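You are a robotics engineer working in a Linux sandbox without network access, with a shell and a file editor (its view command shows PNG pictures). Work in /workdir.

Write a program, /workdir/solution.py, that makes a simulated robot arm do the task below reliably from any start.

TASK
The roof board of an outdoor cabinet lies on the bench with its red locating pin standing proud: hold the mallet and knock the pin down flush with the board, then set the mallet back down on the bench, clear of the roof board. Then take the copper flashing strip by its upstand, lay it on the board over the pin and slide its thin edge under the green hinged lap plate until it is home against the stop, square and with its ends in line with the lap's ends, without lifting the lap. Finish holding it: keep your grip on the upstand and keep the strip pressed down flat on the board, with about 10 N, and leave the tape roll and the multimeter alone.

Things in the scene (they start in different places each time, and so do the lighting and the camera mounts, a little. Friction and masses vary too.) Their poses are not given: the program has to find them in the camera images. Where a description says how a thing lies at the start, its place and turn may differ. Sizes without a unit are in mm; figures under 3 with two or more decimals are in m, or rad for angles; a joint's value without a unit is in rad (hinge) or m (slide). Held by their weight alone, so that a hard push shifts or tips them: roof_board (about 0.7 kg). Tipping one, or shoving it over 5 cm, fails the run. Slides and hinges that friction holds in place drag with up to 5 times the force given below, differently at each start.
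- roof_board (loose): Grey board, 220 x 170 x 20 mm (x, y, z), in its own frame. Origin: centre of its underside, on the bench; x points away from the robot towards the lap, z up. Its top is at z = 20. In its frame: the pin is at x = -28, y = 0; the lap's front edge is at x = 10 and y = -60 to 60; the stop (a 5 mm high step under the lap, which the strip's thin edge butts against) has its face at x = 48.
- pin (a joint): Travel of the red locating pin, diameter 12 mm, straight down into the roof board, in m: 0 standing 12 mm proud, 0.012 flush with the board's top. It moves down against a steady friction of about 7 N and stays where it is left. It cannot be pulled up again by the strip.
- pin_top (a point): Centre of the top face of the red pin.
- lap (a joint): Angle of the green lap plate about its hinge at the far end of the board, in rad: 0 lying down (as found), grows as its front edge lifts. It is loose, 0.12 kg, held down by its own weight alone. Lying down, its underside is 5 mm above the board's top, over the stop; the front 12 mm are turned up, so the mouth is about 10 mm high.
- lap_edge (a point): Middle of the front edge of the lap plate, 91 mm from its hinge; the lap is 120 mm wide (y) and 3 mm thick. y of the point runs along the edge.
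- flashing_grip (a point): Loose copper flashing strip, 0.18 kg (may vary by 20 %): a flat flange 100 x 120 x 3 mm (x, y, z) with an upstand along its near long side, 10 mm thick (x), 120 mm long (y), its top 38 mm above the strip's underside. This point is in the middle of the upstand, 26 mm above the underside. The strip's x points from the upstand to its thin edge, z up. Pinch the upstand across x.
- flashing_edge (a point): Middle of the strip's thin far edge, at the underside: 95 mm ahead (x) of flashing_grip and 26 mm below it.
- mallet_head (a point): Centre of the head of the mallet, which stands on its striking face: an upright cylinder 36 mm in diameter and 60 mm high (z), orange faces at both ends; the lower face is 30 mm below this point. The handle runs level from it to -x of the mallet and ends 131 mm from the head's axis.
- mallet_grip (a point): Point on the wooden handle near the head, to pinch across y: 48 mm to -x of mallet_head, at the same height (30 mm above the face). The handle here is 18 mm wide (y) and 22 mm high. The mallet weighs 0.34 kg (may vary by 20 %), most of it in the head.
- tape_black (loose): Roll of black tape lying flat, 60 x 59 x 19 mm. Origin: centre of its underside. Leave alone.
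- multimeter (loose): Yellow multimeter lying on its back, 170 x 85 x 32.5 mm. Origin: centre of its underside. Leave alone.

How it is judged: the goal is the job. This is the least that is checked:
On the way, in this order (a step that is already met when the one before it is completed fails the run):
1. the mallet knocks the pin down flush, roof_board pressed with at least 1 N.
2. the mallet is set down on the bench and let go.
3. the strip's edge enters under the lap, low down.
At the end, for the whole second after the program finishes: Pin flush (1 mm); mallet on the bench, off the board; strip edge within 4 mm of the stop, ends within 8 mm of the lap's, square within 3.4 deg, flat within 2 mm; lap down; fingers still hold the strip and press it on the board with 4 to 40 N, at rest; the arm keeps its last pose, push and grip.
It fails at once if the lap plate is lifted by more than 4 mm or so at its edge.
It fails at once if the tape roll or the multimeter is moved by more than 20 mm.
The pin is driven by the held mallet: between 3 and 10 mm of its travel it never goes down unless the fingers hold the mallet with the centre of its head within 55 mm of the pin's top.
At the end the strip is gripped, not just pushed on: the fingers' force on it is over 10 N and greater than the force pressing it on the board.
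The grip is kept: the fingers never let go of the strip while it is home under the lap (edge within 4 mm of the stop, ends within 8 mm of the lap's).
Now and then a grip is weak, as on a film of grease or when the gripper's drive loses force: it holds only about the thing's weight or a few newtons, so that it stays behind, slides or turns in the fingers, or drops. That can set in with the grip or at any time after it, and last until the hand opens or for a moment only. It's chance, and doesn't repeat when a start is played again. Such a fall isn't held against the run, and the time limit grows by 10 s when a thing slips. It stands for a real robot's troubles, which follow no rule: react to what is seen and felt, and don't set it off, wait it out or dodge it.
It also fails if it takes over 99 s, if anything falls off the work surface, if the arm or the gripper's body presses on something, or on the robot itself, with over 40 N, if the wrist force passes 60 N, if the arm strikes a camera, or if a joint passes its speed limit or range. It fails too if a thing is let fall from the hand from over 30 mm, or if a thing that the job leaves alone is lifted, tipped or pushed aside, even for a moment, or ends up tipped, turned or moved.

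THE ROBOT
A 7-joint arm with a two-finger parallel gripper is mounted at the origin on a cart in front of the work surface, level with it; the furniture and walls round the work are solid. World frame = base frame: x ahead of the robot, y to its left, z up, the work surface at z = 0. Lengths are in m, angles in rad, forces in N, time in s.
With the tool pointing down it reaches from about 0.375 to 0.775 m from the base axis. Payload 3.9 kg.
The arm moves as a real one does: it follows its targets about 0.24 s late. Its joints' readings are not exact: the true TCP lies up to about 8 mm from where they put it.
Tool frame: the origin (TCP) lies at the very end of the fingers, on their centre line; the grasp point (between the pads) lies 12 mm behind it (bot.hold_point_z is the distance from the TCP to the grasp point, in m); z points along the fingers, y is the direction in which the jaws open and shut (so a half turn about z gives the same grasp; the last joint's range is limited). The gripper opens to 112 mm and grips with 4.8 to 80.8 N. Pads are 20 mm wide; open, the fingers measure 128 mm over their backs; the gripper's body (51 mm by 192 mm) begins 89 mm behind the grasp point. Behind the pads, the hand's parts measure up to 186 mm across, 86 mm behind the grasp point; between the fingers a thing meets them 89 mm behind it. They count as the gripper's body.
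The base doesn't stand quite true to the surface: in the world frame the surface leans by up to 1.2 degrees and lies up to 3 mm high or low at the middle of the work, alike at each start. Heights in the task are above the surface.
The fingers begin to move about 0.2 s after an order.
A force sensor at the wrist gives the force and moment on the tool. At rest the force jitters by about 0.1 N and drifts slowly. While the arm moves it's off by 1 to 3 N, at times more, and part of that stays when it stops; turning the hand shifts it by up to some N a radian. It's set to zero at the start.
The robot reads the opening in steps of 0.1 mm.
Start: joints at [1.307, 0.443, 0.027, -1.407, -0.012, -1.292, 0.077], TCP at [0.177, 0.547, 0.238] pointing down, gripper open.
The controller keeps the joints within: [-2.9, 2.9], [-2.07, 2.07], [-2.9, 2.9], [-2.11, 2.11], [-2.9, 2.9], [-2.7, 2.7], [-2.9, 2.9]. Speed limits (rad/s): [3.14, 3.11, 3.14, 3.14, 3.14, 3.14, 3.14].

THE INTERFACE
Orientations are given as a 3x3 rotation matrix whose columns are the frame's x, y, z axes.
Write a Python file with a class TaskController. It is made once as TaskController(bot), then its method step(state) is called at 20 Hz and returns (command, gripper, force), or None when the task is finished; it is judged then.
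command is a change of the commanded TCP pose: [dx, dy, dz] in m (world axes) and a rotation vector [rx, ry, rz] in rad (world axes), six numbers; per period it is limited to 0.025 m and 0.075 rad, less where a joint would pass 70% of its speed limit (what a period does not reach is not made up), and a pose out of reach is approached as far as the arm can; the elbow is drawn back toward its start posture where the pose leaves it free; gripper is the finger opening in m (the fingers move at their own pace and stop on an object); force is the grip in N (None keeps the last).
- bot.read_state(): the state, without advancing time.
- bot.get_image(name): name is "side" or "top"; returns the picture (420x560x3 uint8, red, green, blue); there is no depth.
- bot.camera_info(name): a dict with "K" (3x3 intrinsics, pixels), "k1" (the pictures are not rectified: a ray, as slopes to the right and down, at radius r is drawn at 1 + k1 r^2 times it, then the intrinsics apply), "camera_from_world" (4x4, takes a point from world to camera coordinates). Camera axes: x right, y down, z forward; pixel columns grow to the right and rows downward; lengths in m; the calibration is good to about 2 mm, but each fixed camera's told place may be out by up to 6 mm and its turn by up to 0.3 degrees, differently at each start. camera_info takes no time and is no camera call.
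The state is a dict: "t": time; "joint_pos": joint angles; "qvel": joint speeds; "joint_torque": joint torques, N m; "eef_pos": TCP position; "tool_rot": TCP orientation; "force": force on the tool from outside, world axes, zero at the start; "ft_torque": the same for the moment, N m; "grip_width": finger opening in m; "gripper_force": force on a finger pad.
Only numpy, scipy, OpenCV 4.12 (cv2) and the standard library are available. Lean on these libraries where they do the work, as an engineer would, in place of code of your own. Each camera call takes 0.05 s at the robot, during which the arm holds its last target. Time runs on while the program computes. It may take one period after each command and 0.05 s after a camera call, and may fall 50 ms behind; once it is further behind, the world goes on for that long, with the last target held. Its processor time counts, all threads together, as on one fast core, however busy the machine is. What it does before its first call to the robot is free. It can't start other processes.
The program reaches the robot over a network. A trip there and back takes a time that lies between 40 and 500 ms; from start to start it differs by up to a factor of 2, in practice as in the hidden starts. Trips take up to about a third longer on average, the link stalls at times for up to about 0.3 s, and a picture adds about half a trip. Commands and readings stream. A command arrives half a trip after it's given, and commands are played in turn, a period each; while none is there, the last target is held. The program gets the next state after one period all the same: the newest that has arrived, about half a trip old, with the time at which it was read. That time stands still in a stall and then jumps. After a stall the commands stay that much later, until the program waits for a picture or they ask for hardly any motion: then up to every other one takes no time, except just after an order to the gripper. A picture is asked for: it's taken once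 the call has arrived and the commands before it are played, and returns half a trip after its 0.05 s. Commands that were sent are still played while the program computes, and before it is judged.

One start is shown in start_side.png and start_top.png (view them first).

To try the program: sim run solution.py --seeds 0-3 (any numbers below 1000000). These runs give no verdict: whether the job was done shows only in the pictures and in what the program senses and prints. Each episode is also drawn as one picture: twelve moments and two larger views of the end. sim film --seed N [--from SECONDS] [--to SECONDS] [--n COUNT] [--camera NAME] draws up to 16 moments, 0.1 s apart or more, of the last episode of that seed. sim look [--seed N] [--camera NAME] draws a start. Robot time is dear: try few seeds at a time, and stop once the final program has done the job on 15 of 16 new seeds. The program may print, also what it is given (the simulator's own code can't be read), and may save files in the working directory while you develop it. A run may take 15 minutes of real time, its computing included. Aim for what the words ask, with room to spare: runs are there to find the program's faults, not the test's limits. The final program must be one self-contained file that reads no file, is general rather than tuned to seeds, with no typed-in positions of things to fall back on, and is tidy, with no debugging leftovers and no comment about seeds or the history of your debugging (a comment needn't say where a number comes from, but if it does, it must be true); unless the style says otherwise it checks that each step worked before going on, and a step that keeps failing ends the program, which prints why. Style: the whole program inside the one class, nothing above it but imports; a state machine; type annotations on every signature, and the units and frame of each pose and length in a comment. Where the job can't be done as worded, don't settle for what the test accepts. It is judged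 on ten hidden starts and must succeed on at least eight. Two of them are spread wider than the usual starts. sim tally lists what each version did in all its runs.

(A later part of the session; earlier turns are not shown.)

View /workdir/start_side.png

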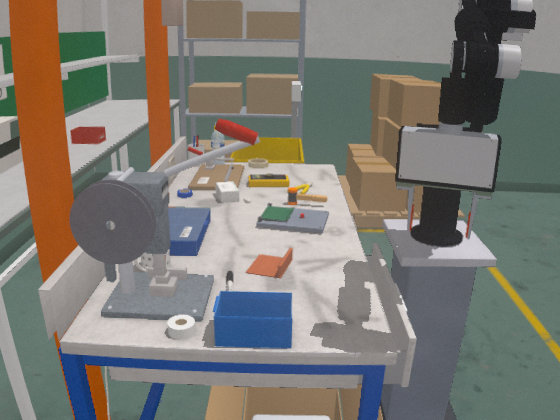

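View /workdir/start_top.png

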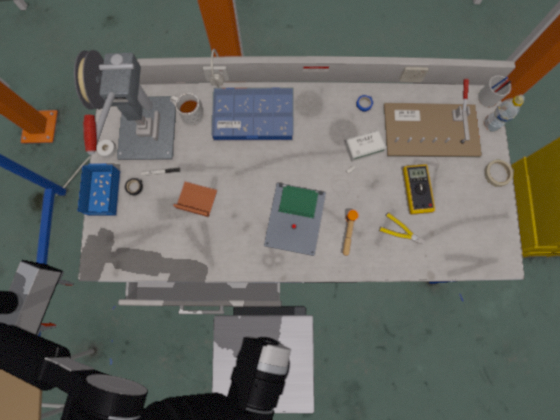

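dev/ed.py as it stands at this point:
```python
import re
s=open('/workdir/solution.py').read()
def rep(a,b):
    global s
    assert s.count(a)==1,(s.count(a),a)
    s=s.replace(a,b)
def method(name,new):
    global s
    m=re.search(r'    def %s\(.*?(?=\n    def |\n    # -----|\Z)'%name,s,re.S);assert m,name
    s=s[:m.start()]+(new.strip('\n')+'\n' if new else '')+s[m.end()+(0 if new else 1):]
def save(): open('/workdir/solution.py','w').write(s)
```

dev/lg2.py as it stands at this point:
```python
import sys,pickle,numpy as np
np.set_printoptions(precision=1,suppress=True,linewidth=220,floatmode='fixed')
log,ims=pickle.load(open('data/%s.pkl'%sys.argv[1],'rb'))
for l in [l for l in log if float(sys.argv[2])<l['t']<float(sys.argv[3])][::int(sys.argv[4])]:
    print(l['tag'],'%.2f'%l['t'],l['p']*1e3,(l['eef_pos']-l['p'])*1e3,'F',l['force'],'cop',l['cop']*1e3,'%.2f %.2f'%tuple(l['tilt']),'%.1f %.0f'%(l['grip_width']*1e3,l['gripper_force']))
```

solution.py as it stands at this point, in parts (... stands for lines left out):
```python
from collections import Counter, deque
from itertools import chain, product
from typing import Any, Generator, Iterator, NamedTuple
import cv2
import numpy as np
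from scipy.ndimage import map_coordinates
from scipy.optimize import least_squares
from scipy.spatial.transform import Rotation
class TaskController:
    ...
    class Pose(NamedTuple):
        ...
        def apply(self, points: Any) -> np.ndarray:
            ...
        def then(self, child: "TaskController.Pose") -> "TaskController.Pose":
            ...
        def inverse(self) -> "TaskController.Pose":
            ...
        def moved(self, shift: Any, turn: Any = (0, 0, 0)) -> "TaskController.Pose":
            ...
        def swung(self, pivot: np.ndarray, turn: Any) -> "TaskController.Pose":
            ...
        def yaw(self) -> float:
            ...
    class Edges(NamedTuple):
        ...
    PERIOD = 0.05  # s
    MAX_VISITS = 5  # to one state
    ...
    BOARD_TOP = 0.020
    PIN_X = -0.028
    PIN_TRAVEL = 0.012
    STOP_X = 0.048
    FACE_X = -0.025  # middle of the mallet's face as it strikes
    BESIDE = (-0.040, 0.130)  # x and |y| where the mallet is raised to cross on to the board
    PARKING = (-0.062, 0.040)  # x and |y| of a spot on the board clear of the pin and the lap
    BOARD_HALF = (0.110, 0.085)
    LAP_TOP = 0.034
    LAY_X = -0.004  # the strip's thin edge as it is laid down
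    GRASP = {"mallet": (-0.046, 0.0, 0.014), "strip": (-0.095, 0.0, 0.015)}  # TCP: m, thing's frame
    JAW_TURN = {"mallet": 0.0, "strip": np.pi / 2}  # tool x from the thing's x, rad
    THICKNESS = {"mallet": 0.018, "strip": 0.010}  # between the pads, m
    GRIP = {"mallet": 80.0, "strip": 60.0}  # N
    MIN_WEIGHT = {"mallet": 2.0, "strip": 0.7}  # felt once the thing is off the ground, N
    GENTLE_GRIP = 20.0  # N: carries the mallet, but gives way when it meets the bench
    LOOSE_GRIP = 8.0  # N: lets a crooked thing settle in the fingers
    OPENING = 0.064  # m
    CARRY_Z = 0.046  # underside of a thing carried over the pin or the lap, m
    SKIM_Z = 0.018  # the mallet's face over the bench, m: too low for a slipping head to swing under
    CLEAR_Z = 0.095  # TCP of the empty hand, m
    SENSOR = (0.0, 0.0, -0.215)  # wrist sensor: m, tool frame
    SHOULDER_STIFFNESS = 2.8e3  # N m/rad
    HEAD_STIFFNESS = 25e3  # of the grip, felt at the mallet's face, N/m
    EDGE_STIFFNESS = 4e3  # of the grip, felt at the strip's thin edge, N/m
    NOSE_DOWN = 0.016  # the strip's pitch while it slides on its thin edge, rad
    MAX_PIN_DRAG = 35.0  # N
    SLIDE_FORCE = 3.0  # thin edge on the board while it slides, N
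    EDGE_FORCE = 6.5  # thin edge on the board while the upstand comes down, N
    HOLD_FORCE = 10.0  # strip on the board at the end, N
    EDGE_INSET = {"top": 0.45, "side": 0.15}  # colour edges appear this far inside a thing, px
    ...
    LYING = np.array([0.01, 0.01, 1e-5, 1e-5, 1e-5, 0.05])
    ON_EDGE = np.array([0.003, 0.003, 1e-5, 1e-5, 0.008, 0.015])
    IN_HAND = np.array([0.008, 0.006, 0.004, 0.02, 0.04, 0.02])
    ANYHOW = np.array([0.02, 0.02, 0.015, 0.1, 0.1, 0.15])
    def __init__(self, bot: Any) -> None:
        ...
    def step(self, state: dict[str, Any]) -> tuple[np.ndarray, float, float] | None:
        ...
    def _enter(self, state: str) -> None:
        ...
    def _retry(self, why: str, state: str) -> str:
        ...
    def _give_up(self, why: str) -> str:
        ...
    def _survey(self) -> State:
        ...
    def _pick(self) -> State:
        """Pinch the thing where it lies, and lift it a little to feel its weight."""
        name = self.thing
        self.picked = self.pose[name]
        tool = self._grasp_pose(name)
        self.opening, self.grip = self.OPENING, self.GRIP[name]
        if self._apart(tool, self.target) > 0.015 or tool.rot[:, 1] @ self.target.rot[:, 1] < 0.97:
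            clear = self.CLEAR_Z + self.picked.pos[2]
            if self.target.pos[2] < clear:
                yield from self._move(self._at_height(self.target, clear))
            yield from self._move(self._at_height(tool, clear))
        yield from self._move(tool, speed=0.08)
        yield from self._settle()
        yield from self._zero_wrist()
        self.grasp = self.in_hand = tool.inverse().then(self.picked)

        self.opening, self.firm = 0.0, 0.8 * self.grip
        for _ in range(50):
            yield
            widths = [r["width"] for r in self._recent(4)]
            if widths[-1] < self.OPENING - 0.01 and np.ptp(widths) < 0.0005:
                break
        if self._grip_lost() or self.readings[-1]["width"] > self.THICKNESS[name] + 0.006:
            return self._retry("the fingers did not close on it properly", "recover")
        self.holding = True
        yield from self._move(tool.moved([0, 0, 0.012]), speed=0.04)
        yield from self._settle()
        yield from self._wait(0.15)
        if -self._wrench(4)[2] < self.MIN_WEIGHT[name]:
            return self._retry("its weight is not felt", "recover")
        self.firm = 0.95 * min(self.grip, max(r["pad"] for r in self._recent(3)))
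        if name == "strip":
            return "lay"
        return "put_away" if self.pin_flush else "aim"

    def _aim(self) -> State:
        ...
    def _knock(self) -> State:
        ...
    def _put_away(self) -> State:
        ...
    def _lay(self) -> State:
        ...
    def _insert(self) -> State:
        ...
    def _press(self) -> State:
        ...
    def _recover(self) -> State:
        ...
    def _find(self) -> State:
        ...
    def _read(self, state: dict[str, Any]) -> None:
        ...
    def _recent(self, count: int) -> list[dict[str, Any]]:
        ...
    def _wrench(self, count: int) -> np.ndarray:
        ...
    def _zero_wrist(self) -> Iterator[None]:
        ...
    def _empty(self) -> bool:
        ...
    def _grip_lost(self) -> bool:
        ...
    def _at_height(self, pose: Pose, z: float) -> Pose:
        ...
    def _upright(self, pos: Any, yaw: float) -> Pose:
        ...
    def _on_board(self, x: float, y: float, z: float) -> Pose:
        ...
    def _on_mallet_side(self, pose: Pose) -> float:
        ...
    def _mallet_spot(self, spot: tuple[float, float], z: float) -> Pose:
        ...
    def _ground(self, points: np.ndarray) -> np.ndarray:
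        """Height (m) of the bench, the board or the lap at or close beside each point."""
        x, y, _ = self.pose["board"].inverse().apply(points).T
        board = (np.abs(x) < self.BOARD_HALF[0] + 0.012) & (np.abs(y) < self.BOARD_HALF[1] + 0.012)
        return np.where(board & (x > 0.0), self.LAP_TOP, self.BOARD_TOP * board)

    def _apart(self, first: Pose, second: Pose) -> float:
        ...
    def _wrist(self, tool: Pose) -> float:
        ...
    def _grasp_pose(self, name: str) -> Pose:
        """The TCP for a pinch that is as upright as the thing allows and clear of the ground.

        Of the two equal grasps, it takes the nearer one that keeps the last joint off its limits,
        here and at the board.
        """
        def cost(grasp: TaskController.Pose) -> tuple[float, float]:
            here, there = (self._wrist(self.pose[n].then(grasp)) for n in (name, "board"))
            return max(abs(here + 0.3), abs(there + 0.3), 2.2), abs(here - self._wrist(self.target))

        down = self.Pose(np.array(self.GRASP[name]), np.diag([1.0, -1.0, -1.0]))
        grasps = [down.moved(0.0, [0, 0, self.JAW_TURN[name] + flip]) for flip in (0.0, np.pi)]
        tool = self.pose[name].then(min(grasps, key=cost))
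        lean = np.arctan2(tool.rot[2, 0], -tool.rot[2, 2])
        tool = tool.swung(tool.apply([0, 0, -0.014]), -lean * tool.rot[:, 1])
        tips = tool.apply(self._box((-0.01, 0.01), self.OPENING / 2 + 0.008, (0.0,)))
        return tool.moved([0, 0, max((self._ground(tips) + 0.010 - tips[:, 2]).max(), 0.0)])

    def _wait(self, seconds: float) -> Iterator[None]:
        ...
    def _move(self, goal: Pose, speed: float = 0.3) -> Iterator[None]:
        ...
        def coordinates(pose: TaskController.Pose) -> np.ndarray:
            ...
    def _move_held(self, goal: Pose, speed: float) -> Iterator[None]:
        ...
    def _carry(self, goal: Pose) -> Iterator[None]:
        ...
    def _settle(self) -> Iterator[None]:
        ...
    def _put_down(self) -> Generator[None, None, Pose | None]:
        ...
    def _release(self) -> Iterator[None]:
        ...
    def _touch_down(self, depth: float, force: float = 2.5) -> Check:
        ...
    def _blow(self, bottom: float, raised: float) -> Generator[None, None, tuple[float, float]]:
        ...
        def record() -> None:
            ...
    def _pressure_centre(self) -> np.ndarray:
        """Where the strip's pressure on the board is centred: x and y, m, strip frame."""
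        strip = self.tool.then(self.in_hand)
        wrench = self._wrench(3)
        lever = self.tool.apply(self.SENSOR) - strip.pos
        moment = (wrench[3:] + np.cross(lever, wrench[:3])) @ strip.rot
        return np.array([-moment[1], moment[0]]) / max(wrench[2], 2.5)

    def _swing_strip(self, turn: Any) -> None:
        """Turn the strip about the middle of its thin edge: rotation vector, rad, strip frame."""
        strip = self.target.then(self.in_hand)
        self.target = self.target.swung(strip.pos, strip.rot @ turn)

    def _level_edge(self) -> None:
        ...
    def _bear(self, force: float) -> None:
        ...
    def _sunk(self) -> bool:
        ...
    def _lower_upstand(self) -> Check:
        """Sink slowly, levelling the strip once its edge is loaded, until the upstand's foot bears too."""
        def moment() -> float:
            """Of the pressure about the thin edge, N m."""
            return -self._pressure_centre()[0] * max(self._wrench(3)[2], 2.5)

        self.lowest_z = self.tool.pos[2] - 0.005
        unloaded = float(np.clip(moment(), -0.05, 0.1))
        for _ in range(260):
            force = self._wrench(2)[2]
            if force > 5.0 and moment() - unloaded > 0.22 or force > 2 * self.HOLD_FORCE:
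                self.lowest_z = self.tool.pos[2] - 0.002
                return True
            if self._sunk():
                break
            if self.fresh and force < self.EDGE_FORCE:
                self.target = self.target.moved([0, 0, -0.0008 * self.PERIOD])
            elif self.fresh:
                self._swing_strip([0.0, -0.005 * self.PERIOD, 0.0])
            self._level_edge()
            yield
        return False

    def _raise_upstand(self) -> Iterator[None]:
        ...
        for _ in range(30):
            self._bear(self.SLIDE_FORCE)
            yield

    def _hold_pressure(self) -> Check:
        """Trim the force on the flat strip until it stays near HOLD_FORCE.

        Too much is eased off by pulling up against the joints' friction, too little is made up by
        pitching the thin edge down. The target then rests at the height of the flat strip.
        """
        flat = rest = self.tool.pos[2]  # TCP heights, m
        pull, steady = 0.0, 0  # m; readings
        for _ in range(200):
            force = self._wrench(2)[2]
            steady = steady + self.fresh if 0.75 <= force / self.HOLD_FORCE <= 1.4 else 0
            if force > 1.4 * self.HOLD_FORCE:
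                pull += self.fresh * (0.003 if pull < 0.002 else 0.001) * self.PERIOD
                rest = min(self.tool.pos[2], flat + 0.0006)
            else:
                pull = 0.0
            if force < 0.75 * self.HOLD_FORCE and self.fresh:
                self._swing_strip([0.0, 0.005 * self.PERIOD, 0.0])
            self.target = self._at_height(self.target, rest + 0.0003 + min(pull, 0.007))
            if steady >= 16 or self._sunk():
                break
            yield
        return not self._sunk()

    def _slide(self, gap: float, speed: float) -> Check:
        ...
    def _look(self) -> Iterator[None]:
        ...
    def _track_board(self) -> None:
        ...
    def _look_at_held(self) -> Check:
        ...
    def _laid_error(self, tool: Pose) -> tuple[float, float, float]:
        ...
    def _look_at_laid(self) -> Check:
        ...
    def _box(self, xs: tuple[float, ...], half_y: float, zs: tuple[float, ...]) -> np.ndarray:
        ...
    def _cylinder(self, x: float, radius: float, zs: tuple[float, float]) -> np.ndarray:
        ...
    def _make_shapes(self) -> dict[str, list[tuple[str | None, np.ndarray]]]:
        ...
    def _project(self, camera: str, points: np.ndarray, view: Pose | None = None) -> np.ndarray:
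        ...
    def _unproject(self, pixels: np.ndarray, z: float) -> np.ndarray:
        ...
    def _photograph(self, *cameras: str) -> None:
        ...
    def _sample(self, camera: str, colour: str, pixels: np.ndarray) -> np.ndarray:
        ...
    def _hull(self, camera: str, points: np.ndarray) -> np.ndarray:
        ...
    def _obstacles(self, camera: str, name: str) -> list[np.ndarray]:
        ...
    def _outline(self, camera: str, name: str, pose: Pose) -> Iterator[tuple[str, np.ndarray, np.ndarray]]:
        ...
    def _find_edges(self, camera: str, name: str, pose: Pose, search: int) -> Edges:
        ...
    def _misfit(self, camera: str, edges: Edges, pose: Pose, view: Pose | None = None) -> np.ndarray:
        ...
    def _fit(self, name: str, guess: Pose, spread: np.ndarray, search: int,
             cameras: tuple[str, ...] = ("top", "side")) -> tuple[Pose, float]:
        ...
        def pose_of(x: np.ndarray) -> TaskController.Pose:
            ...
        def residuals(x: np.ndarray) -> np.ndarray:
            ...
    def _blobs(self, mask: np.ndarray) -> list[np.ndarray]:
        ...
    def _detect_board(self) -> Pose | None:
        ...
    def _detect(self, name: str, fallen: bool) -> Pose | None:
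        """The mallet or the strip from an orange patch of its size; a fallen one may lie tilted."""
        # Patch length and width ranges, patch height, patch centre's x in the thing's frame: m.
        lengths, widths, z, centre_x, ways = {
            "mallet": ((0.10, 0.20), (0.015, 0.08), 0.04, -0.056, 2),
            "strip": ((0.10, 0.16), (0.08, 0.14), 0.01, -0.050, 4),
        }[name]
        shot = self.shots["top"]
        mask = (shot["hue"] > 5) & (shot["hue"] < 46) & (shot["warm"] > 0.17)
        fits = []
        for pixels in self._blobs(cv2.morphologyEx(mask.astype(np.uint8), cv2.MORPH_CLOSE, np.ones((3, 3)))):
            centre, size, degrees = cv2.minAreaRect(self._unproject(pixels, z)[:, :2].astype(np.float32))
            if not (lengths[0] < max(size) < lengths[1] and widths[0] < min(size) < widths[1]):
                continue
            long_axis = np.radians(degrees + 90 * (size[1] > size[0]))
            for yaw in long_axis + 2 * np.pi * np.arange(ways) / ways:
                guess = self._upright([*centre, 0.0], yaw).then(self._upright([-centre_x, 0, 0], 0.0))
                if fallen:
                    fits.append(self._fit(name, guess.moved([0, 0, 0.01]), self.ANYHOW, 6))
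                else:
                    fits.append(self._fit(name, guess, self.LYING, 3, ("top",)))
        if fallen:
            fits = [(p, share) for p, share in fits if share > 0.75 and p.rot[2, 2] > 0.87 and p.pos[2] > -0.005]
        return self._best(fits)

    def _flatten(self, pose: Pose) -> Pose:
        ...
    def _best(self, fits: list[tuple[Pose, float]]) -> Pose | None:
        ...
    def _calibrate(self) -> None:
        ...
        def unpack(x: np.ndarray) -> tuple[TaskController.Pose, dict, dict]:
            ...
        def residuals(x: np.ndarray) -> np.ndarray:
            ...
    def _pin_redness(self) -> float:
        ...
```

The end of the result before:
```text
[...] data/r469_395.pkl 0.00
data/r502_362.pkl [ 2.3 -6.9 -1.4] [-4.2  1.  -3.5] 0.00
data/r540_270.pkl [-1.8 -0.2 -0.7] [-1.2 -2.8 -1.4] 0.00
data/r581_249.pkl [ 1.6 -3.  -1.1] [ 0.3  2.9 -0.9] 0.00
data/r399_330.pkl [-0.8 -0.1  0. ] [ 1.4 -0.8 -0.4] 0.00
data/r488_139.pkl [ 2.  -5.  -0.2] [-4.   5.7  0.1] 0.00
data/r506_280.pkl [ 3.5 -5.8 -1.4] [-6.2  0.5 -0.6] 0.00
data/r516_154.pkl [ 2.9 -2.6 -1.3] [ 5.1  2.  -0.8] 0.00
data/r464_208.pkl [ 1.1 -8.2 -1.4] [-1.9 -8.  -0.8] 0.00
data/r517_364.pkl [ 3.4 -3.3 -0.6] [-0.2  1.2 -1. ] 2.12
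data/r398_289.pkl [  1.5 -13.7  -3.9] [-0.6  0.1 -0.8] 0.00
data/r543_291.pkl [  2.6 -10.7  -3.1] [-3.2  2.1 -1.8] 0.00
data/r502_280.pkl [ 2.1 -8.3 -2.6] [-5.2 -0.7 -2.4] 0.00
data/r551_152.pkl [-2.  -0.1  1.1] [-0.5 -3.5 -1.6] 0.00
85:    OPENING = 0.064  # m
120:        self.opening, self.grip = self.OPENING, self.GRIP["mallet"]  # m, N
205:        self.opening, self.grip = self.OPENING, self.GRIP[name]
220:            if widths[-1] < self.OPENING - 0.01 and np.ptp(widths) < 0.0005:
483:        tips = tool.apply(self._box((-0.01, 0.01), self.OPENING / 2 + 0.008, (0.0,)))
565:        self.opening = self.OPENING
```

```bash
cd /workdir; cp solution.py dev/v_before_c2.py; python3 - <<'E'
import sys;sys.path.insert(0,'dev')
from ed import *
rep('''        return np.where(board & (x > 0.0), self.LAP_TOP, self.BOARD_TOP * board)''',
'''        return np.where(board & (x > 0.0) & (np.abs(y) < 0.072), self.LAP_TOP, self.BOARD_TOP * board)''')
rep("self._ground(tips) + 0.010 - tips","self._ground(tips) + 0.007 - tips")
rep('''        yield from self._move(tool, speed=0.08)
        yield from self._settle()
''','''        yield from self._move(tool, speed=0.08)
        yield from self._settle()
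        if self.readings[-1]["pad"] > 0.5:  # an open finger is touching something low on the bench
            tool = tool.moved([0, 0, 0.006])
            yield from self._move(tool)
            yield from self._settle()
''')
rep("if share > 0.75 and p.rot[2, 2]","if share > 0.68 and p.rot[2, 2]")
rep('''    def _swing_strip(''','''    def _upstand_force(self) -> float:
        """The part of the strip's pressure on the board (N) that bears under the upstand, 0.1 m from the edge."""
        return -self._pressure_centre()[0] * max(self._wrench(3)[2], 2.5) / 0.1

    def _swing_strip(''')
rep('''        def moment() -> float:
            """Of the pressure about the thin edge, N m."""
            return -self._pressure_centre()[0] * max(self._wrench(3)[2], 2.5)

''','')
rep("unloaded = float(np.clip(moment(), -0.05, 0.1))","unloaded = float(np.clip(self._upstand_force(), -0.5, 1.0))")
rep("moment() - unloaded > 0.22","self._upstand_force() - unloaded > 2.2")
rep('''        Too much is eased off by pulling up against the joints' friction, too little is made up by
        pitching the thin edge down. The target then rests at the height of the flat strip.
''','''        The thin edge's part is set by pitching the strip. Too much under the upstand is eased off by
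        pulling up against the joints' friction; the target then rests at the height of the flat strip.
''')
rep('''                self._swing_strip([0.0, 0.005 * self.PERIOD, 0.0])
''','''                self._swing_strip([0.0, 0.005 * self.PERIOD, 0.0])
            elif force - self._upstand_force() > 0.9 * self.HOLD_FORCE and self.fresh:
                self._swing_strip([0.0, -0.005 * self.PERIOD, 0.0])
''')
save()
E
for s in 16 18 211 225; do sim run dev/w.py --seeds $s | grep -v "drawn\|printed\|  red \|touch after"; done
```

```text
seed 16: ran (58.03 s, 0.23 s of it while the program computed)
  peaks (forces smoothed over 0.04 s; joint_speed as a share of its limit): {'wrist_N': 18.57, 'joint_speed': 0.23}
      9.9 aim mallet [ 1.  -8.3 -1.4] [-0.2  2.1  0.9] 0.94
      blow cmd 4.5 reached 1.9 F 11.9
      blow cmd 8.5 reached 5.6 F 11.9
      blow cmd 14.0 reached 11.1 F 11.9
      blow cmd 16.0 reached 13.0 F 21.4
      20.3 knock mallet [-0.1 -4.2 -1.5] [-0.3  0.1  0.4] 0.97
      35.4 lay strip [-1.9 -8.1 -0.8] [-0.4 -0.1  0.2] 0.96
      43.3 insert strip [-1.   0.5 -0. ] [-0.  -0.4 -0.5] 1.00
         err [ 7.7 -0.9  0.4] F [-1.2  0.1  5.8] cop [-8.2 15.4] tilt [-0.9  0.5]
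      56.3 press strip [ 0.2  0.4 -0. ] [-0.  -0.3  0.1] 1.00
         err [-1.4 -0.8 -0.2] F [-6.1 -0.6 10.6] cop [-11.4  10.5] tilt [-1.5  0.5]
    Done: -1.4 mm from the stop, -0.8 mm off line, -0.2 deg off square, pressed with 11.3 N.
    pick@1 aim@7 knock@11 put_away@20 pick@25 lay@31 insert@39 press@46 done@56
    LOG r464_208 q7 1.69
1 run
seed 18: ran (81.61 s, 0.2 s of it while the program computed)
  peaks (forces smoothed over 0.04 s; joint_speed as a share of its limit): {'wrist_N': 29.27, 'joint_speed': 0.23}
      17.7 aim mallet [ 3.1 -5.2 -1.3] [-0.2 -0.9 -0.3] 0.94
      blow cmd 4.5 reached 2.1 F 11.3
      blow cmd 8.7 reached 6.2 F 11.2
      blow cmd 14.2 reached 11.7 F 11.1
      blow cmd 15.4 reached 13.1 F 14.8
      blow cmd 16.2 reached 13.4 F 25.0
      31.6 knock mallet [-0.7  4.4  1.1] [-0.3  0.5 -0.6] 0.98
      53.5 lay strip [-0.3  1.3 -1. ] [-0.5  0.   0.8] 0.92
      61.5 insert strip [-2.1 -0.5 -0. ] [-0.  -0.4 -0.1] 1.00
         err [10.   0.3  0.1] F [-1.3  0.3  6.1] cop [ 6.1 -2.3] tilt [-0.9  0. ]
      79.8 press strip [ 0.2 -0.2 -0. ] [-0.  -0.3 -0.1] 1.00
         err [-1.2 -0.4 -0.1] F [-2.1  0.6  8.5] cop [  4.3 -11.8] tilt [-1.  0.]
    Done: -1.2 mm from the stop, -0.4 mm off line, -0.1 deg off square, pressed with 8.7 N.
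    pick@1 aim@13 knock@19 put_away@32 pick@40 lay@50 insert@57 press@64 done@80
    LOG r517_364 q7 1.54
1 run
seed 211: ran (76.42 s, 0.18 s of it while the program computed)
  peaks (forces smoothed over 0.04 s; joint_speed as a share of its limit): {'wrist_N': 31.06, 'joint_speed': 0.22}
      15.1 aim mallet [ 1.6 -6.6 -0.7] [-0.4  0.4  0.7] 1.00
      blow cmd 4.5 reached 2.1 F 10.9
      blow cmd 9.0 reached 6.4 F 10.9
      blow cmd 14.5 reached 11.8 F 10.5
      blow cmd 15.7 reached 13.0 F 15.9
      blow cmd 16.5 reached 13.4 F 22.7
      28.3 knock mallet [0.1 0.9 0.8] [-0.5 -0.6 -0. ] 0.99
      50.0 lay strip [-6.6  2.2 -0. ] [-0.1  0.  -0.3] 0.93
      58.1 insert strip [-1.3 -2.9 -0. ] [-0.  -0.1 -0.5] 1.00
         err [9.4 2.3 0.3] F [-1.   0.1  5.7] cop [  8.4 -21.7] tilt [-0.9 -0.1]
      74.6 press board [ 1.7 -0.1  0. ] [ 0.  -0.  -0.2] 0.95
      74.6 press strip [ 0.4  0.2 -0. ] [-0.  -0.3 -0.1] 1.00
         err [-0.8 -0.8 -0.1] F [-2.7 -0.2  9. ] cop [ 2.4 10.5] tilt [-1.2 -0.3]
    Done: -0.8 mm from the stop, -0.8 mm off line, -0.1 deg off square, pressed with 9.6 N.
    pick@1 aim@11 knock@16 put_away@28 pick@36 lay@46 insert@54 press@61 done@75
    LOG r579_151 q7 1.66
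1 run
seed 225: ran (70.95 s, 0.23 s of it while the program computed)
  peaks (forces smoothed over 0.04 s; joint_speed as a share of its limit): {'wrist_N': 30.2, 'joint_speed': 0.25}
      14.8 aim mallet [  0.5 -10.   -3.8] [-0.1  0.8  0.8] 0.98
      blow cmd 4.5 reached 2.4 F 9.6
      blow cmd 9.4 reached 6.9 F 9.8
      blow cmd 14.9 reached 12.5 F 9.7
      blow cmd 15.8 reached 13.1 F 21.8
      25.3 knock mallet [-0.3  5.5  1.4] [-0.5  0.4 -0.5] 0.97
      45.3 lay strip [-1.7  0.5 -1.6] [-0.1  0.5 -0.3] 0.97
      52.4 insert strip [ 0.  -0.5 -0. ] [-0.  -0.2 -0.1] 1.00
         err [ 7.8 -0.1  0.2] F [-1.1  0.1  4.5] cop [ 7.8 13.1] tilt [-0.9 -0.3]
      65.7 press strip [ 0.1 -0.  -0. ] [-0.  -0.2  0.1] 1.00
         err [-1.4 -0.2 -0.2] F [-7.5  1.5 17.7] cop [-62.    5.3] tilt [ 0.2 -0.3]
      pad [59.8, 59.8, 59.8, 59.8] w [9.7, 9.7, 9.7, 9.7] Fz 17.9
    65.8 s, press (strip): the pressure does not hold; next: press
      69.3 press strip [-0.  -0.1 -0. ] [-0.  -0.1  0. ] 1.00
         err [-1.5 -0.  -0.2] F [-6.9  1.6 13.3] cop [-55.1   5.9] tilt [ 0.2 -0.3]
    Done: -1.5 mm from the stop, -0.0 mm off line, -0.2 deg off square, pressed with 13.3 N.
    pick@1 aim@11 knock@16 put_away@25 pick@34 lay@42 insert@48 press@54 press@66 done@69
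    LOG r581_168 q7 1.62
1 run
```

```bash
cd /workdir; python3 dev/lg2.py r517_364 63 80 6;  python3 dev/lg2.py r579_151 60 80 6; python3 dev/lg2.py r581_168 54 70 6
```

```text
insert 63.04 [433.9  -4.0  36.0] [-3.6  0.8  0.5] F [-1.5  0.4  4.9] cop [17.0 -1.9] -0.51 0.12 9.7 60
insert 63.35 [435.7  -4.3  36.0] [-3.6  0.8  0.5] F [-1.1  0.4  4.6] cop [11.7 -8.5] -0.51 0.12 9.7 60
insert 63.63 [436.5  -4.4  36.0] [-2.8  0.7  0.6] F [-1.7 -0.0  4.7] cop [29.7 17.7] -0.51 0.12 9.7 60
press 63.93 [436.5  -4.4  36.0] [-1.1  0.5  0.6] F [-1.5 -0.1  4.9] cop [18.9 -4.8] -0.51 0.12 9.7 60
press 64.23 [436.5  -4.4  35.8] [-0.9  0.2  0.8] F [-4.6  0.4  6.5] cop [13.5  0.1] -0.51 0.12 9.7 60
press 64.50 [436.5  -4.4  35.7] [-0.8  0.2  0.9] F [-6.1 -0.1  7.2] cop [9.3 7.6] -0.46 0.12 9.7 60
press 64.76 [436.5  -4.4  35.6] [-0.8  0.2  0.9] F [-5.9 -0.4  7.6] cop [7.4 7.4] -0.39 0.12 9.7 60
press 65.15 [436.5  -4.4  35.4] [-0.8  0.2  1.0] F [-6.3 -0.1  7.6] cop [12.2  2.7] -0.30 0.12 9.7 60
press 65.43 [436.5  -4.4  35.3] [-0.8  0.2  1.1] F [-6.1 -0.3  7.7] cop [9.6 2.1] -0.21 0.12 9.7 60
press 65.74 [436.4  -4.3  35.1] [-0.8  0.2  1.3] F [-6.1 -0.1  7.5] cop [15.4  0.8] -0.13 0.12 9.7 60
press 66.04 [436.4  -4.3  35.1] [-0.7  0.2  1.4] F [-7.9 -0.6  7.9] cop [9.8 7.9] -0.07 0.12 9.7 60
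press 66.33 [436.4  -4.3  34.9] [0.3 0.1 1.5] F [-6.7  0.2  6.7] cop [10.1  2.7] 0.02 0.12 9.7 60
press 66.60 [436.4  -4.3  34.9] [ 0.6 -0.1  1.4] F [-6.0  1.1  6.7] cop [8.6 2.1] 0.04 0.12 9.7 60
press 66.93 [436.4  -4.3  34.7] [ 0.6 -0.2  1.2] F [-5.9  3.3  7.4] cop [ 5.5 -4.4] 0.13 0.12 9.7 60
press 67.24 [436.3  -4.3  34.6] [ 0.5 -0.3  1.1] F [-6.2  3.7  8.1] cop [ 0.6 -3.9] 0.19 0.12 9.7 60
press 67.47 [436.3  -4.3  34.5] [ 0.5 -0.4  1.0] F [-6.5  4.0  8.5] cop [ 6.8 -6.6] 0.26 0.12 9.7 60
press 67.84 [436.3  -4.3  34.4] [ 0.4 -0.6  0.8] F [-6.8  3.9  9.3] cop [ 1.2 -5.5] 0.35 0.12 9.8 60
press 68.12 [436.3  -4.3  34.2] [ 0.3 -0.8  0.7] F [-6.7  4.0 10.0] cop [-3.0 -1.3] 0.43 0.12 9.8 60
press 68.44 [436.3  -4.3  35.2] [ 0.3 -0.9 -0.4] F [-7.4  5.6 17.3] cop [-31.1  -0.3] 0.47 0.12 9.8 60
press 68.74 [436.3  -4.3  36.0] [ 0.3 -1.0 -1.4] F [-8.3  7.3 24.3] cop [-53.0  -2.7] 0.56 0.12 9.8 60
press 69.03 [436.2  -4.3  36.9] [ 0.3 -1.0 -2.3] F [-7.9  4.5 26.5] cop [-59.0  -2.7] 0.65 0.12 9.8 60
press 69.32 [436.2  -4.3  37.3] [ 0.4 -0.9 -2.6] F [-7.4 -0.1 22.0] cop [-53.6   1.8] 0.72 0.12 9.8 60
press 69.64 [436.2  -4.3  35.0] [ 0.4 -0.6 -0.3] F [-5.1 -1.9 11.5] cop [-32.4   4.0] 0.76 0.12 9.7 60
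press 69.92 [436.2  -4.3  35.0] [ 0.5 -0.2 -0.1] F [-4.4 -1.4  8.0] cop [-2.5  1.7] 0.76 0.12 9.7 60
press 70.22 [436.2  -4.3  35.0] [ 0.5 -0.1 -0.3] F [-5.2  0.9 12.0] cop [-9.5 -3.1] 0.78 0.12 9.7 60
press 70.42 [436.2  -4.3  35.5] [ 0.6 -0.2 -0.8] F [-6.6  2.5 18.2] cop [-48.4  -4.3] 0.83 0.12 9.7 60
press 70.84 [436.2  -4.3  36.2] [ 0.6 -0.2 -1.5] F [-7.8  2.9 22.1] cop [-56.8  -0.1] 0.90 0.12 9.7 60
press 71.12 [436.1  -4.3  37.1] [ 0.6 -0.2 -2.4] F [-7.6  3.9 25.6] cop [-62.1  -2.7] 0.99 0.12 9.7 60
press 71.44 [436.1  -4.3  37.4] [ 0.6 -0.2 -2.7] F [-6.7 -0.3 21.9] cop [-63.4  -0.4] 1.06 0.12 9.7 60
press 71.71 [436.1  -4.3  35.0] [ 0.7 -0.1 -0.3] F [-4.5 -0.3 11.3] cop [-37.9   1.3] 1.06 0.12 9.7 60
press 72.02 [436.1  -4.3  35.0] [ 0.7 -0.1 -0.2] F [-2.9 -0.5  5.7] cop [-7.4 11.3] 1.03 0.12 9.7 60
press 72.29 [436.2  -4.3  35.0] [ 0.3 -0.2  0.4] F [-0.4 -0.1 -0.4] cop [34.9 19.8] 0.96 0.12 9.7 60
press 72.59 [436.2  -4.3  35.0] [0.2 0.3 0.7] F [-0.2  0.1 -0.2] cop [  8.0 -16.9] 0.88 0.12 9.7 60
press 72.90 [436.2  -4.3  35.0] [0.2 0.4 0.7] F [-0.1  0.1 -0.2] cop [14.2  6.8] 0.79 0.12 9.7 60
press 73.23 [436.2  -4.3  35.0] [0.1 0.5 0.7] F [ 0.2 -0.0 -0.1] cop [10.4  8.1] 0.70 0.12 9.7 60
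press 73.53 [436.2  -4.3  35.0] [-0.6  0.8  1.0] F [-0.1  0.4  0.1] cop [19.6  7.9] 0.62 0.12 9.7 60
press 73.83 [436.3  -4.3  35.0] [0.4 1.1 1.6] F [-0.5  0.6 -0.0] cop [ 12.5 -13.5] 0.53 0.12 9.7 60
press 74.12 [436.3  -4.3  35.0] [0.4 0.0 1.8] F [-0.8  0.2 -0.1] cop [ 5.8 -0.8] 0.45 0.12 9.7 60
press 74.44 [436.3  -4.3  35.0] [ 0.2 -0.5  0.9] F [-0.6  0.0 -0.2] cop [32.0  1.4] 0.36 0.12 9.7 60
press 74.73 [436.3  -4.3  35.0] [0.2 0.3 0.7] F [-0.2  0.0  0.4] cop [33.4 -3.2] 0.27 0.12 9.7 60
press 74.98 [436.3  -4.3  35.0] [0.2 0.4 0.7] F [-0.5  0.4  1.1] cop [ 30.3 -19.5] 0.19 0.12 9.7 60
press 75.31 [436.4  -4.3  35.0] [0.2 0.5 0.7] F [-0.5 -0.0  2.2] cop [21.8 -0.4] 0.10 0.12 9.7 60
press 75.63 [436.4  -4.3  35.0] [0.2 0.5 0.7] F [-0.8 -0.0  3.3] cop [ 20.1 -10.8] 0.02 0.12 9.7 60
press 75.91 [436.4  -4.3  35.0] [0.2 0.5 0.7] F [-1.0  0.1  3.8] cop [ 17.1 -12.9] -0.07 0.12 9.7 60
press 76.25 [436.4  -4.4  35.0] [0.2 0.4 0.7] F [-1.0  0.3  4.4] cop [ 21.2 -12.8] -0.16 0.12 9.7 60
press 76.52 [436.5  -4.4  35.0] [0.2 0.4 0.7] F [-0.8  0.6  5.1] cop [ 12.8 -11.0] -0.24 0.12 9.7 60
press 76.81 [436.5  -4.4  35.0] [0.2 0.3 0.7] F [-1.2  0.7  5.7] cop [ 10.0 -10.3] -0.33 0.12 9.7 60
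press 77.14 [436.5  -4.4  35.0] [0.1 0.3 0.7] F [-1.5  0.6  6.4] cop [11.5 -1.5] -0.41 0.12 9.7 60
press 77.42 [436.5  -4.4  35.0] [0.1 0.3 0.7] F [-1.4  0.7  7.2] cop [ 1.7 -7.0] -0.50 0.12 9.7 60
press 77.72 [436.6  -4.4  35.0] [0.1 0.3 0.7] F [-1.7  0.8  7.5] cop [ 11.8 -10.2] -0.57 0.12 9.7 60
press 77.98 [436.6  -4.4  35.0] [0.1 0.3 0.7] F [-2.0  0.7  7.8] cop [  8.7 -10.5] -0.57 0.12 9.7 60
press 78.33 [436.6  -4.4  35.0] [0.1 0.3 0.7] F [-2.2  0.6  8.4] cop [  6.6 -11.0] -0.57 0.12 9.7 60
press 78.63 [436.6  -4.4  35.0] [0.1 0.3 0.7] F [-2.0  0.7  8.5] cop [  6.8 -13.8] -0.57 0.12 9.7 60
insert 60.03 [463.1  -9.1  36.4] [-3.1 -0.9  0.9] F [-0.4  0.0  2.5] cop [-8.1 12.2] -0.81 -0.27 9.7 60
insert 60.33 [463.1  -9.1  36.4] [-2.2 -0.3  0.8] F [-2.3 -1.2  4.3] cop [ 4.7 27.9] -0.81 -0.27 9.7 60
press 60.62 [463.3  -9.1  36.4] [-2.1  0.2  0.6] F [-6.5 -2.5  7.9] cop [-0.0  8.8] -0.80 -0.27 9.7 60
press 60.83 [463.3  -9.1  36.3] [-2.0  0.5  0.7] F [-6.9 -2.8  8.2] cop [-2.6 16.3] -0.72 -0.27 9.7 60
press 61.23 [463.3  -9.1  36.2] [-2.0  1.0  0.8] F [-7.4 -3.2  8.8] cop [-5.2 15.5] -0.64 -0.27 9.7 60
press 61.51 [463.2  -9.1  36.0] [-1.8  1.4  0.9] F [-6.5 -2.9  8.8] cop [-2.0 20.6] -0.55 -0.27 9.7 60
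press 61.83 [463.2  -9.1  35.9] [-1.8  1.7  0.9] F [-7.3 -2.5  9.2] cop [-4.6 14.2] -0.47 -0.27 9.7 60
press 62.12 [463.2  -9.1  35.8] [-1.7  1.9  1.0] F [-7.5 -3.1  9.5] cop [-8.5 13.2] -0.38 -0.27 9.7 60
press 62.41 [463.2  -9.1  35.7] [-0.9  2.3  1.1] F [-7.9 -2.6  9.0] cop [ 1.9 13.9] -0.29 -0.27 9.7 60
press 62.73 [463.1  -9.1  35.5] [-0.7  2.5  0.9] F [-7.2 -2.9  9.6] cop [-6.1 13.8] -0.21 -0.27 9.7 60
press 63.00 [463.1  -9.1  35.4] [-0.7  2.5  0.6] F [-7.5 -2.7 10.6] cop [-3.7 15.6] -0.12 -0.27 9.7 60
press 63.27 [463.1  -9.1  36.0] [-0.8  2.5 -0.3] F [-7.8 -2.6 14.9] cop [-20.7  12.8] -0.04 -0.27 9.7 60
press 63.61 [463.1  -9.1  36.6] [-0.8  2.5 -1.2] F [-8.6 -2.3 21.5] cop [-44.8   7.7] 0.05 -0.27 9.8 60
press 63.92 [463.1  -9.1  37.5] [-0.8  2.5 -2.1] F [-9.5 -1.1 28.2] cop [-56.2   4.9] 0.14 -0.27 9.8 60
press 64.20 [463.0  -9.1  38.0] [-0.7  2.5 -2.6] F [-6.8 -1.8 17.2] cop [-42.3   6.4] 0.21 -0.27 9.7 60
press 64.52 [463.0  -9.1  35.8] [-0.7  2.6 -0.2] F [-4.9 -2.0  9.9] cop [-14.5  13.7] 0.25 -0.27 9.7 60
press 64.80 [463.0  -9.1  35.8] [-0.6  2.6  0.2] F [-4.1 -2.1  7.3] cop [-9.8 22.5] 0.24 -0.27 9.7 60
press 65.12 [463.0  -9.1  35.8] [-0.7  2.7 -0.3] F [-6.4 -2.7 11.6] cop [-14.4  15.3] 0.24 -0.27 9.7 60
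press 65.39 [463.0  -9.1  35.8] [-0.7  2.7 -0.3] F [-6.7 -3.1 13.9] cop [-36.3  11.2] 0.28 -0.27 9.7 60
press 65.73 [463.0  -9.1  36.7] [-0.6  2.7 -1.2] F [-7.7 -2.0 17.1] cop [-42.7   8.2] 0.32 -0.27 9.7 60
press 66.02 [463.0  -9.1  37.6] [-0.6  2.7 -2.1] F [-7.8 -1.9 17.4] cop [-44.2   7.7] 0.41 -0.27 9.7 60
press 66.33 [463.0  -9.1  38.0] [-0.6  2.7 -2.6] F [-6.6 -1.6 19.4] cop [-49.3   6.3] 0.49 -0.27 9.7 60
press 66.62 [462.9  -9.1  35.8] [-0.5  2.7 -0.2] F [-4.2 -1.5  7.9] cop [-16.3  15.3] 0.51 -0.27 9.7 60
press 66.91 [463.0  -9.1  35.8] [-0.4  2.7  0.4] F [-2.0 -0.1  1.3] cop [-24.7  21.1] 0.44 -0.27 9.7 60
press 67.22 [463.0  -9.1  35.8] [-0.4  0.9  0.5] F [-2.7  0.4 -0.2] cop [-15.6  -7.9] 0.35 -0.27 9.7 60
press 67.52 [463.0  -9.1  35.8] [-0.3  0.3  0.6] F [-2.7  0.6 -0.3] cop [-35.3 -23.9] 0.26 -0.27 9.7 60
press 67.78 [463.0  -9.1  35.8] [-0.3  0.1  0.6] F [-2.7  0.6  0.1] cop [-37.9  -6.2] 0.18 -0.27 9.7 60
press 68.12 [463.1  -9.1  35.8] [-0.3  0.3  0.6] F [-2.6 -0.3 -0.2] cop [-24.7 -15.9] 0.09 -0.27 9.7 60
press 68.36 [463.1  -9.1  35.8] [0.1 0.3 1.3] F [-2.7 -0.3 -0.3] cop [-40.5  -6.7] 0.01 -0.27 9.7 60
press 68.72 [463.1  -9.1  35.8] [0.5 0.5 1.8] F [-3.0 -0.4 -0.6] cop [-42.5  -1.0] -0.08 -0.27 9.7 60
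press 68.98 [463.1  -9.1  35.8] [0.5 0.3 1.3] F [-2.9  0.1  0.0] cop [-28.8   2.5] -0.17 -0.27 9.7 60
press 69.33 [463.2  -9.1  35.8] [0.5 0.3 0.8] F [-2.2 -0.0  0.1] cop [-13.1 -12.2] -0.25 -0.27 9.7 60
press 69.59 [463.2  -9.1  35.8] [0.5 0.3 0.8] F [-1.8  0.1  0.6] cop [-5.7 -5.9] -0.34 -0.27 9.7 60
press 69.91 [463.2  -9.1  35.8] [0.4 0.3 0.8] F [-1.4  0.2  1.4] cop [-22.4  -5.4] -0.42 -0.27 9.7 60
press 70.17 [463.2  -9.1  35.8] [0.4 0.3 0.8] F [-1.1 -0.0  2.1] cop [-7.5 19.4] -0.49 -0.27 9.7 60
press 70.50 [463.3  -9.1  35.8] [0.4 0.3 0.8] F [-1.0 -0.0  2.8] cop [-7.1 11.8] -0.58 -0.27 9.7 60
press 70.80 [463.3  -9.1  35.8] [0.3 0.3 0.7] F [-0.9 -0.2  3.9] cop [-6.1  8.5] -0.67 -0.27 9.7 60
press 71.11 [463.3  -9.1  35.8] [0.3 0.3 0.7] F [-1.0 -0.2  4.9] cop [ 0.6 11.5] -0.75 -0.27 9.7 60
press 71.42 [463.3  -9.1  35.8] [0.2 0.3 0.7] F [-1.0 -0.1  5.7] cop [-5.9  6.8] -0.82 -0.27 9.7 60
press 71.73 [463.4  -9.1  35.8] [0.2 0.3 0.7] F [-1.2 -0.2  6.6] cop [-2.5  7.7] -0.91 -0.27 9.7 60
press 72.02 [463.4  -9.1  35.8] [0.1 0.3 0.7] F [-1.6 -0.3  7.1] cop [-3.0 11.5] -1.00 -0.27 9.7 60
press 72.26 [463.4  -9.1  35.8] [0.1 0.3 0.7] F [-1.6 -0.2  7.6] cop [-2.6  6.3] -1.07 -0.27 9.7 60
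press 72.62 [463.4  -9.1  35.8] [0.1 0.3 0.8] F [-1.8 -0.4  8.4] cop [-9.4  7.7] -1.07 -0.27 9.7 60
press 72.91 [463.4  -9.1  35.8] [0.1 0.3 0.8] F [-2.1 -0.1  8.5] cop [-3.4  6.5] -1.07 -0.27 9.7 60
press 73.17 [463.4  -9.1  35.8] [0.1 0.3 0.8] F [-2.2 -0.1  8.6] cop [ 0.5 11.6] -1.07 -0.27 9.7 60
press 74.62 [463.4  -9.1  35.8] [0.1 0.3 0.7] F [-3.1  0.0  9.7] cop [0.8 9.1] -0.75 -0.28 9.7 60
insert 54.02 [431.7  13.0  36.0] [-2.8  0.6  0.6] F [-1.1  0.2  4.6] cop [6.4 0.7] -0.67 -0.23 9.7 60
insert 54.32 [431.7  13.0  36.0] [-1.1  0.4  0.6] F [-0.6  0.3  4.7] cop [-15.1   0.7] -0.67 -0.23 9.7 60
press 54.58 [431.7  13.0  35.9] [-0.7  0.3  0.7] F [-2.9  0.1  5.9] cop [-6.0  1.1] -0.67 -0.23 9.7 60
press 54.90 [431.7  13.0  35.7] [-0.7  0.2  0.9] F [-5.2 -0.4  6.9] cop [-4.2 -3.1] -0.66 -0.23 9.7 60
press 55.21 [431.7  13.0  35.6] [-0.7  0.2  0.8] F [-4.9 -0.3  7.6] cop [-6.6 -1.7] -0.61 -0.23 9.7 60
press 55.50 [431.7  13.0  35.4] [-0.7  0.2  0.9] F [-5.0 -0.3  7.8] cop [-2.7 -5.0] -0.53 -0.23 9.7 60
press 55.81 [431.6  13.0  35.3] [-0.7  0.2  1.1] F [-4.8 -0.5  7.7] cop [-9.2  0.1] -0.44 -0.23 9.7 60
press 56.09 [431.6  13.0  35.2] [-0.6  0.2  1.2] F [-4.8 -0.3  7.7] cop [-3.7 -3.6] -0.36 -0.23 9.7 60
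press 56.42 [431.6  13.0  35.0] [-0.6  0.2  1.3] F [-5.9 -0.7  8.0] cop [-9.2 -1.5] -0.27 -0.23 9.7 60
press 56.71 [431.6  13.0  34.9] [-0.4  0.2  1.5] F [-8.5 -1.0  8.4] cop [-12.7  -2.6] -0.18 -0.23 9.7 60
press 57.01 [431.5  13.0  34.7] [-0.4 -0.0  1.3] F [-8.3  2.0  9.1] cop [-8.4 -5.5] -0.10 -0.23 9.7 60
press 57.29 [431.5  13.0  36.1] [-0.5 -0.1 -0.3] F [-8.7  5.2 13.1] cop [-25.9  -7.6] -0.01 -0.23 9.7 60
press 57.58 [431.5  13.0  36.9] [-0.5 -0.3 -1.2] F [-8.9  6.5 17.8] cop [-47.8  -2.0] 0.07 -0.23 9.7 60
press 57.89 [431.5  13.0  37.7] [-0.5 -0.4 -2.1] F [-9.0  6.3 17.8] cop [-45.9  -3.0] 0.16 -0.23 9.7 60
press 58.21 [431.4  13.0  38.1] [-0.5 -0.4 -2.6] F [-7.3  4.4 17.6] cop [-45.2  -3.6] 0.25 -0.23 9.7 60
press 58.48 [431.4  13.0  35.8] [-0.5 -0.3 -0.3] F [-6.0 -0.7  9.2] cop [-10.8   6.8] 0.26 -0.23 9.7 60
press 58.77 [431.4  13.0  36.1] [-0.5 -0.3 -0.6] F [-6.9  2.1 16.3] cop [-41.7  -1.4] 0.30 -0.23 9.7 60
press 59.10 [431.4  13.1  36.9] [-0.4 -0.4 -1.5] F [-9.0  4.5 26.0] cop [-62.5  -0.2] 0.39 -0.23 9.7 60
press 59.37 [431.4  13.1  37.8] [-0.4 -0.4 -2.4] F [-9.0  5.8 30.3] cop [-68.7  -0.3] 0.48 -0.23 9.7 60
press 59.70 [431.4  13.1  38.2] [-0.4 -0.3 -2.7] F [-6.9 -0.6 16.5] cop [-56.6   1.9] 0.48 -0.23 9.7 60
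press 60.02 [431.4  13.1  35.8] [-0.4 -0.2 -0.3] F [-5.3 -2.0  9.8] cop [-39.6   9.2] 0.48 -0.23 9.7 60
press 60.31 [431.4  13.1  35.9] [-0.4 -0.1 -0.4] F [-7.0  1.1 16.4] cop [-48.3   3.7] 0.48 -0.23 9.7 60
press 60.62 [431.4  13.1  36.8] [-0.4 -0.1 -1.4] F [-8.5  2.5 23.4] cop [-66.5   0.8] 0.48 -0.23 9.7 60
press 60.91 [431.4  13.1  37.7] [-0.4 -0.1 -2.3] F [-8.3  2.3 23.4] cop [-68.7   2.1] 0.48 -0.23 9.7 60
press 61.21 [431.4  13.1  38.1] [-0.3 -0.1 -2.6] F [-8.2  2.5 23.5] cop [-69.3   2.0] 0.48 -0.23 9.7 60
press 61.48 [431.4  13.1  35.8] [-0.3 -0.1 -0.3] F [-7.2  0.5 13.7] cop [-52.0   4.6] 0.48 -0.23 9.7 60
press 61.79 [431.4  13.1  35.8] [-0.3 -0.1 -0.3] F [-7.2  0.7 13.7] cop [-52.0   5.4] 0.48 -0.23 9.7 60
press 62.09 [431.4  13.1  35.8] [-0.3 -0.1 -0.3] F [-7.3  0.7 13.8] cop [-52.5   4.2] 0.48 -0.23 9.7 60
press 62.42 [431.4  13.1  36.7] [-0.3 -0.1 -1.2] F [-7.6  2.5 19.7] cop [-65.5   1.7] 0.48 -0.23 9.7 60
press 62.70 [431.4  13.1  37.6] [-0.3 -0.1 -2.1] F [-7.7  2.5 19.8] cop [-65.4   2.4] 0.48 -0.23 9.7 60
press 62.96 [431.4  13.1  38.1] [-0.3 -0.1 -2.6] F [-7.7  2.5 20.1] cop [-64.2   1.9] 0.48 -0.23 9.7 60
press 63.29 [431.4  13.1  38.4] [-0.3 -0.1 -2.9] F [-7.5  2.6 19.7] cop [-65.2   1.8] 0.48 -0.23 9.7 60
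press 63.60 [431.4  13.1  38.7] [-0.3 -0.1 -3.2] F [-6.5 -0.1 14.1] cop [-59.8   3.8] 0.48 -0.23 9.7 60
press 63.91 [431.4  13.1  35.8] [-0.3 -0.1 -0.3] F [-6.1 -0.2 11.9] cop [-48.6   8.7] 0.48 -0.23 9.7 60
press 64.22 [431.4  13.1  35.8] [-0.3 -0.1 -0.3] F [-6.8  0.3 12.6] cop [-50.6   6.8] 0.48 -0.23 9.7 60
press 64.52 [431.4  13.1  35.8] [-0.3 -0.1 -0.3] F [-7.4  1.7 17.7] cop [-63.0   4.8] 0.48 -0.23 9.7 60
press 65.72 [431.4  13.1  35.8] [-0.3 -0.1 -0.3] F [-7.2  1.5 17.9] cop [-63.9   5.5] 0.68 -0.21 9.7 60
press 65.97 [431.4  13.1  36.5] [-0.3 -0.1 -1.1] F [-7.7  1.5 17.7] cop [-62.3   5.4] 0.68 -0.21 9.7 60
press 66.30 [431.4  13.1  37.4] [-0.3 -0.1 -2.0] F [-7.5  1.6 17.8] cop [-61.3   4.8] 0.68 -0.21 9.7 60
press 66.60 [431.4  13.1  38.0] [-0.3 -0.1 -2.6] F [-7.6  1.6 17.8] cop [-61.8   3.0] 0.68 -0.21 9.7 60
press 66.89 [431.4  13.1  38.3] [-0.3 -0.1 -2.9] F [-7.6  1.3 17.6] cop [-61.4   5.6] 0.68 -0.21 9.7 60
press 67.21 [431.4  13.1  38.6] [-0.3 -0.1 -3.1] F [-7.3  1.7 17.9] cop [-64.1   3.9] 0.68 -0.21 9.7 60
press 67.52 [431.4  13.1  35.8] [-0.3 -0.1 -0.3] F [-6.9 -0.0  9.5] cop [-37.6  11.1] 0.68 -0.21 9.7 60
press 67.82 [431.4  13.1  35.8] [-0.3 -0.1 -0.3] F [-6.7 -0.1  9.2] cop [-38.1  12.9] 0.68 -0.21 9.7 60
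press 68.02 [431.4  13.1  35.8] [-0.3 -0.1 -0.3] F [-6.6 -0.2  9.4] cop [-36.5  12.3] 0.68 -0.21 9.7 60
press 68.41 [431.4  13.1  35.8] [-0.3 -0.1 -0.3] F [-7.0  1.5 13.4] cop [-54.8   6.1] 0.68 -0.21 9.7 60
```

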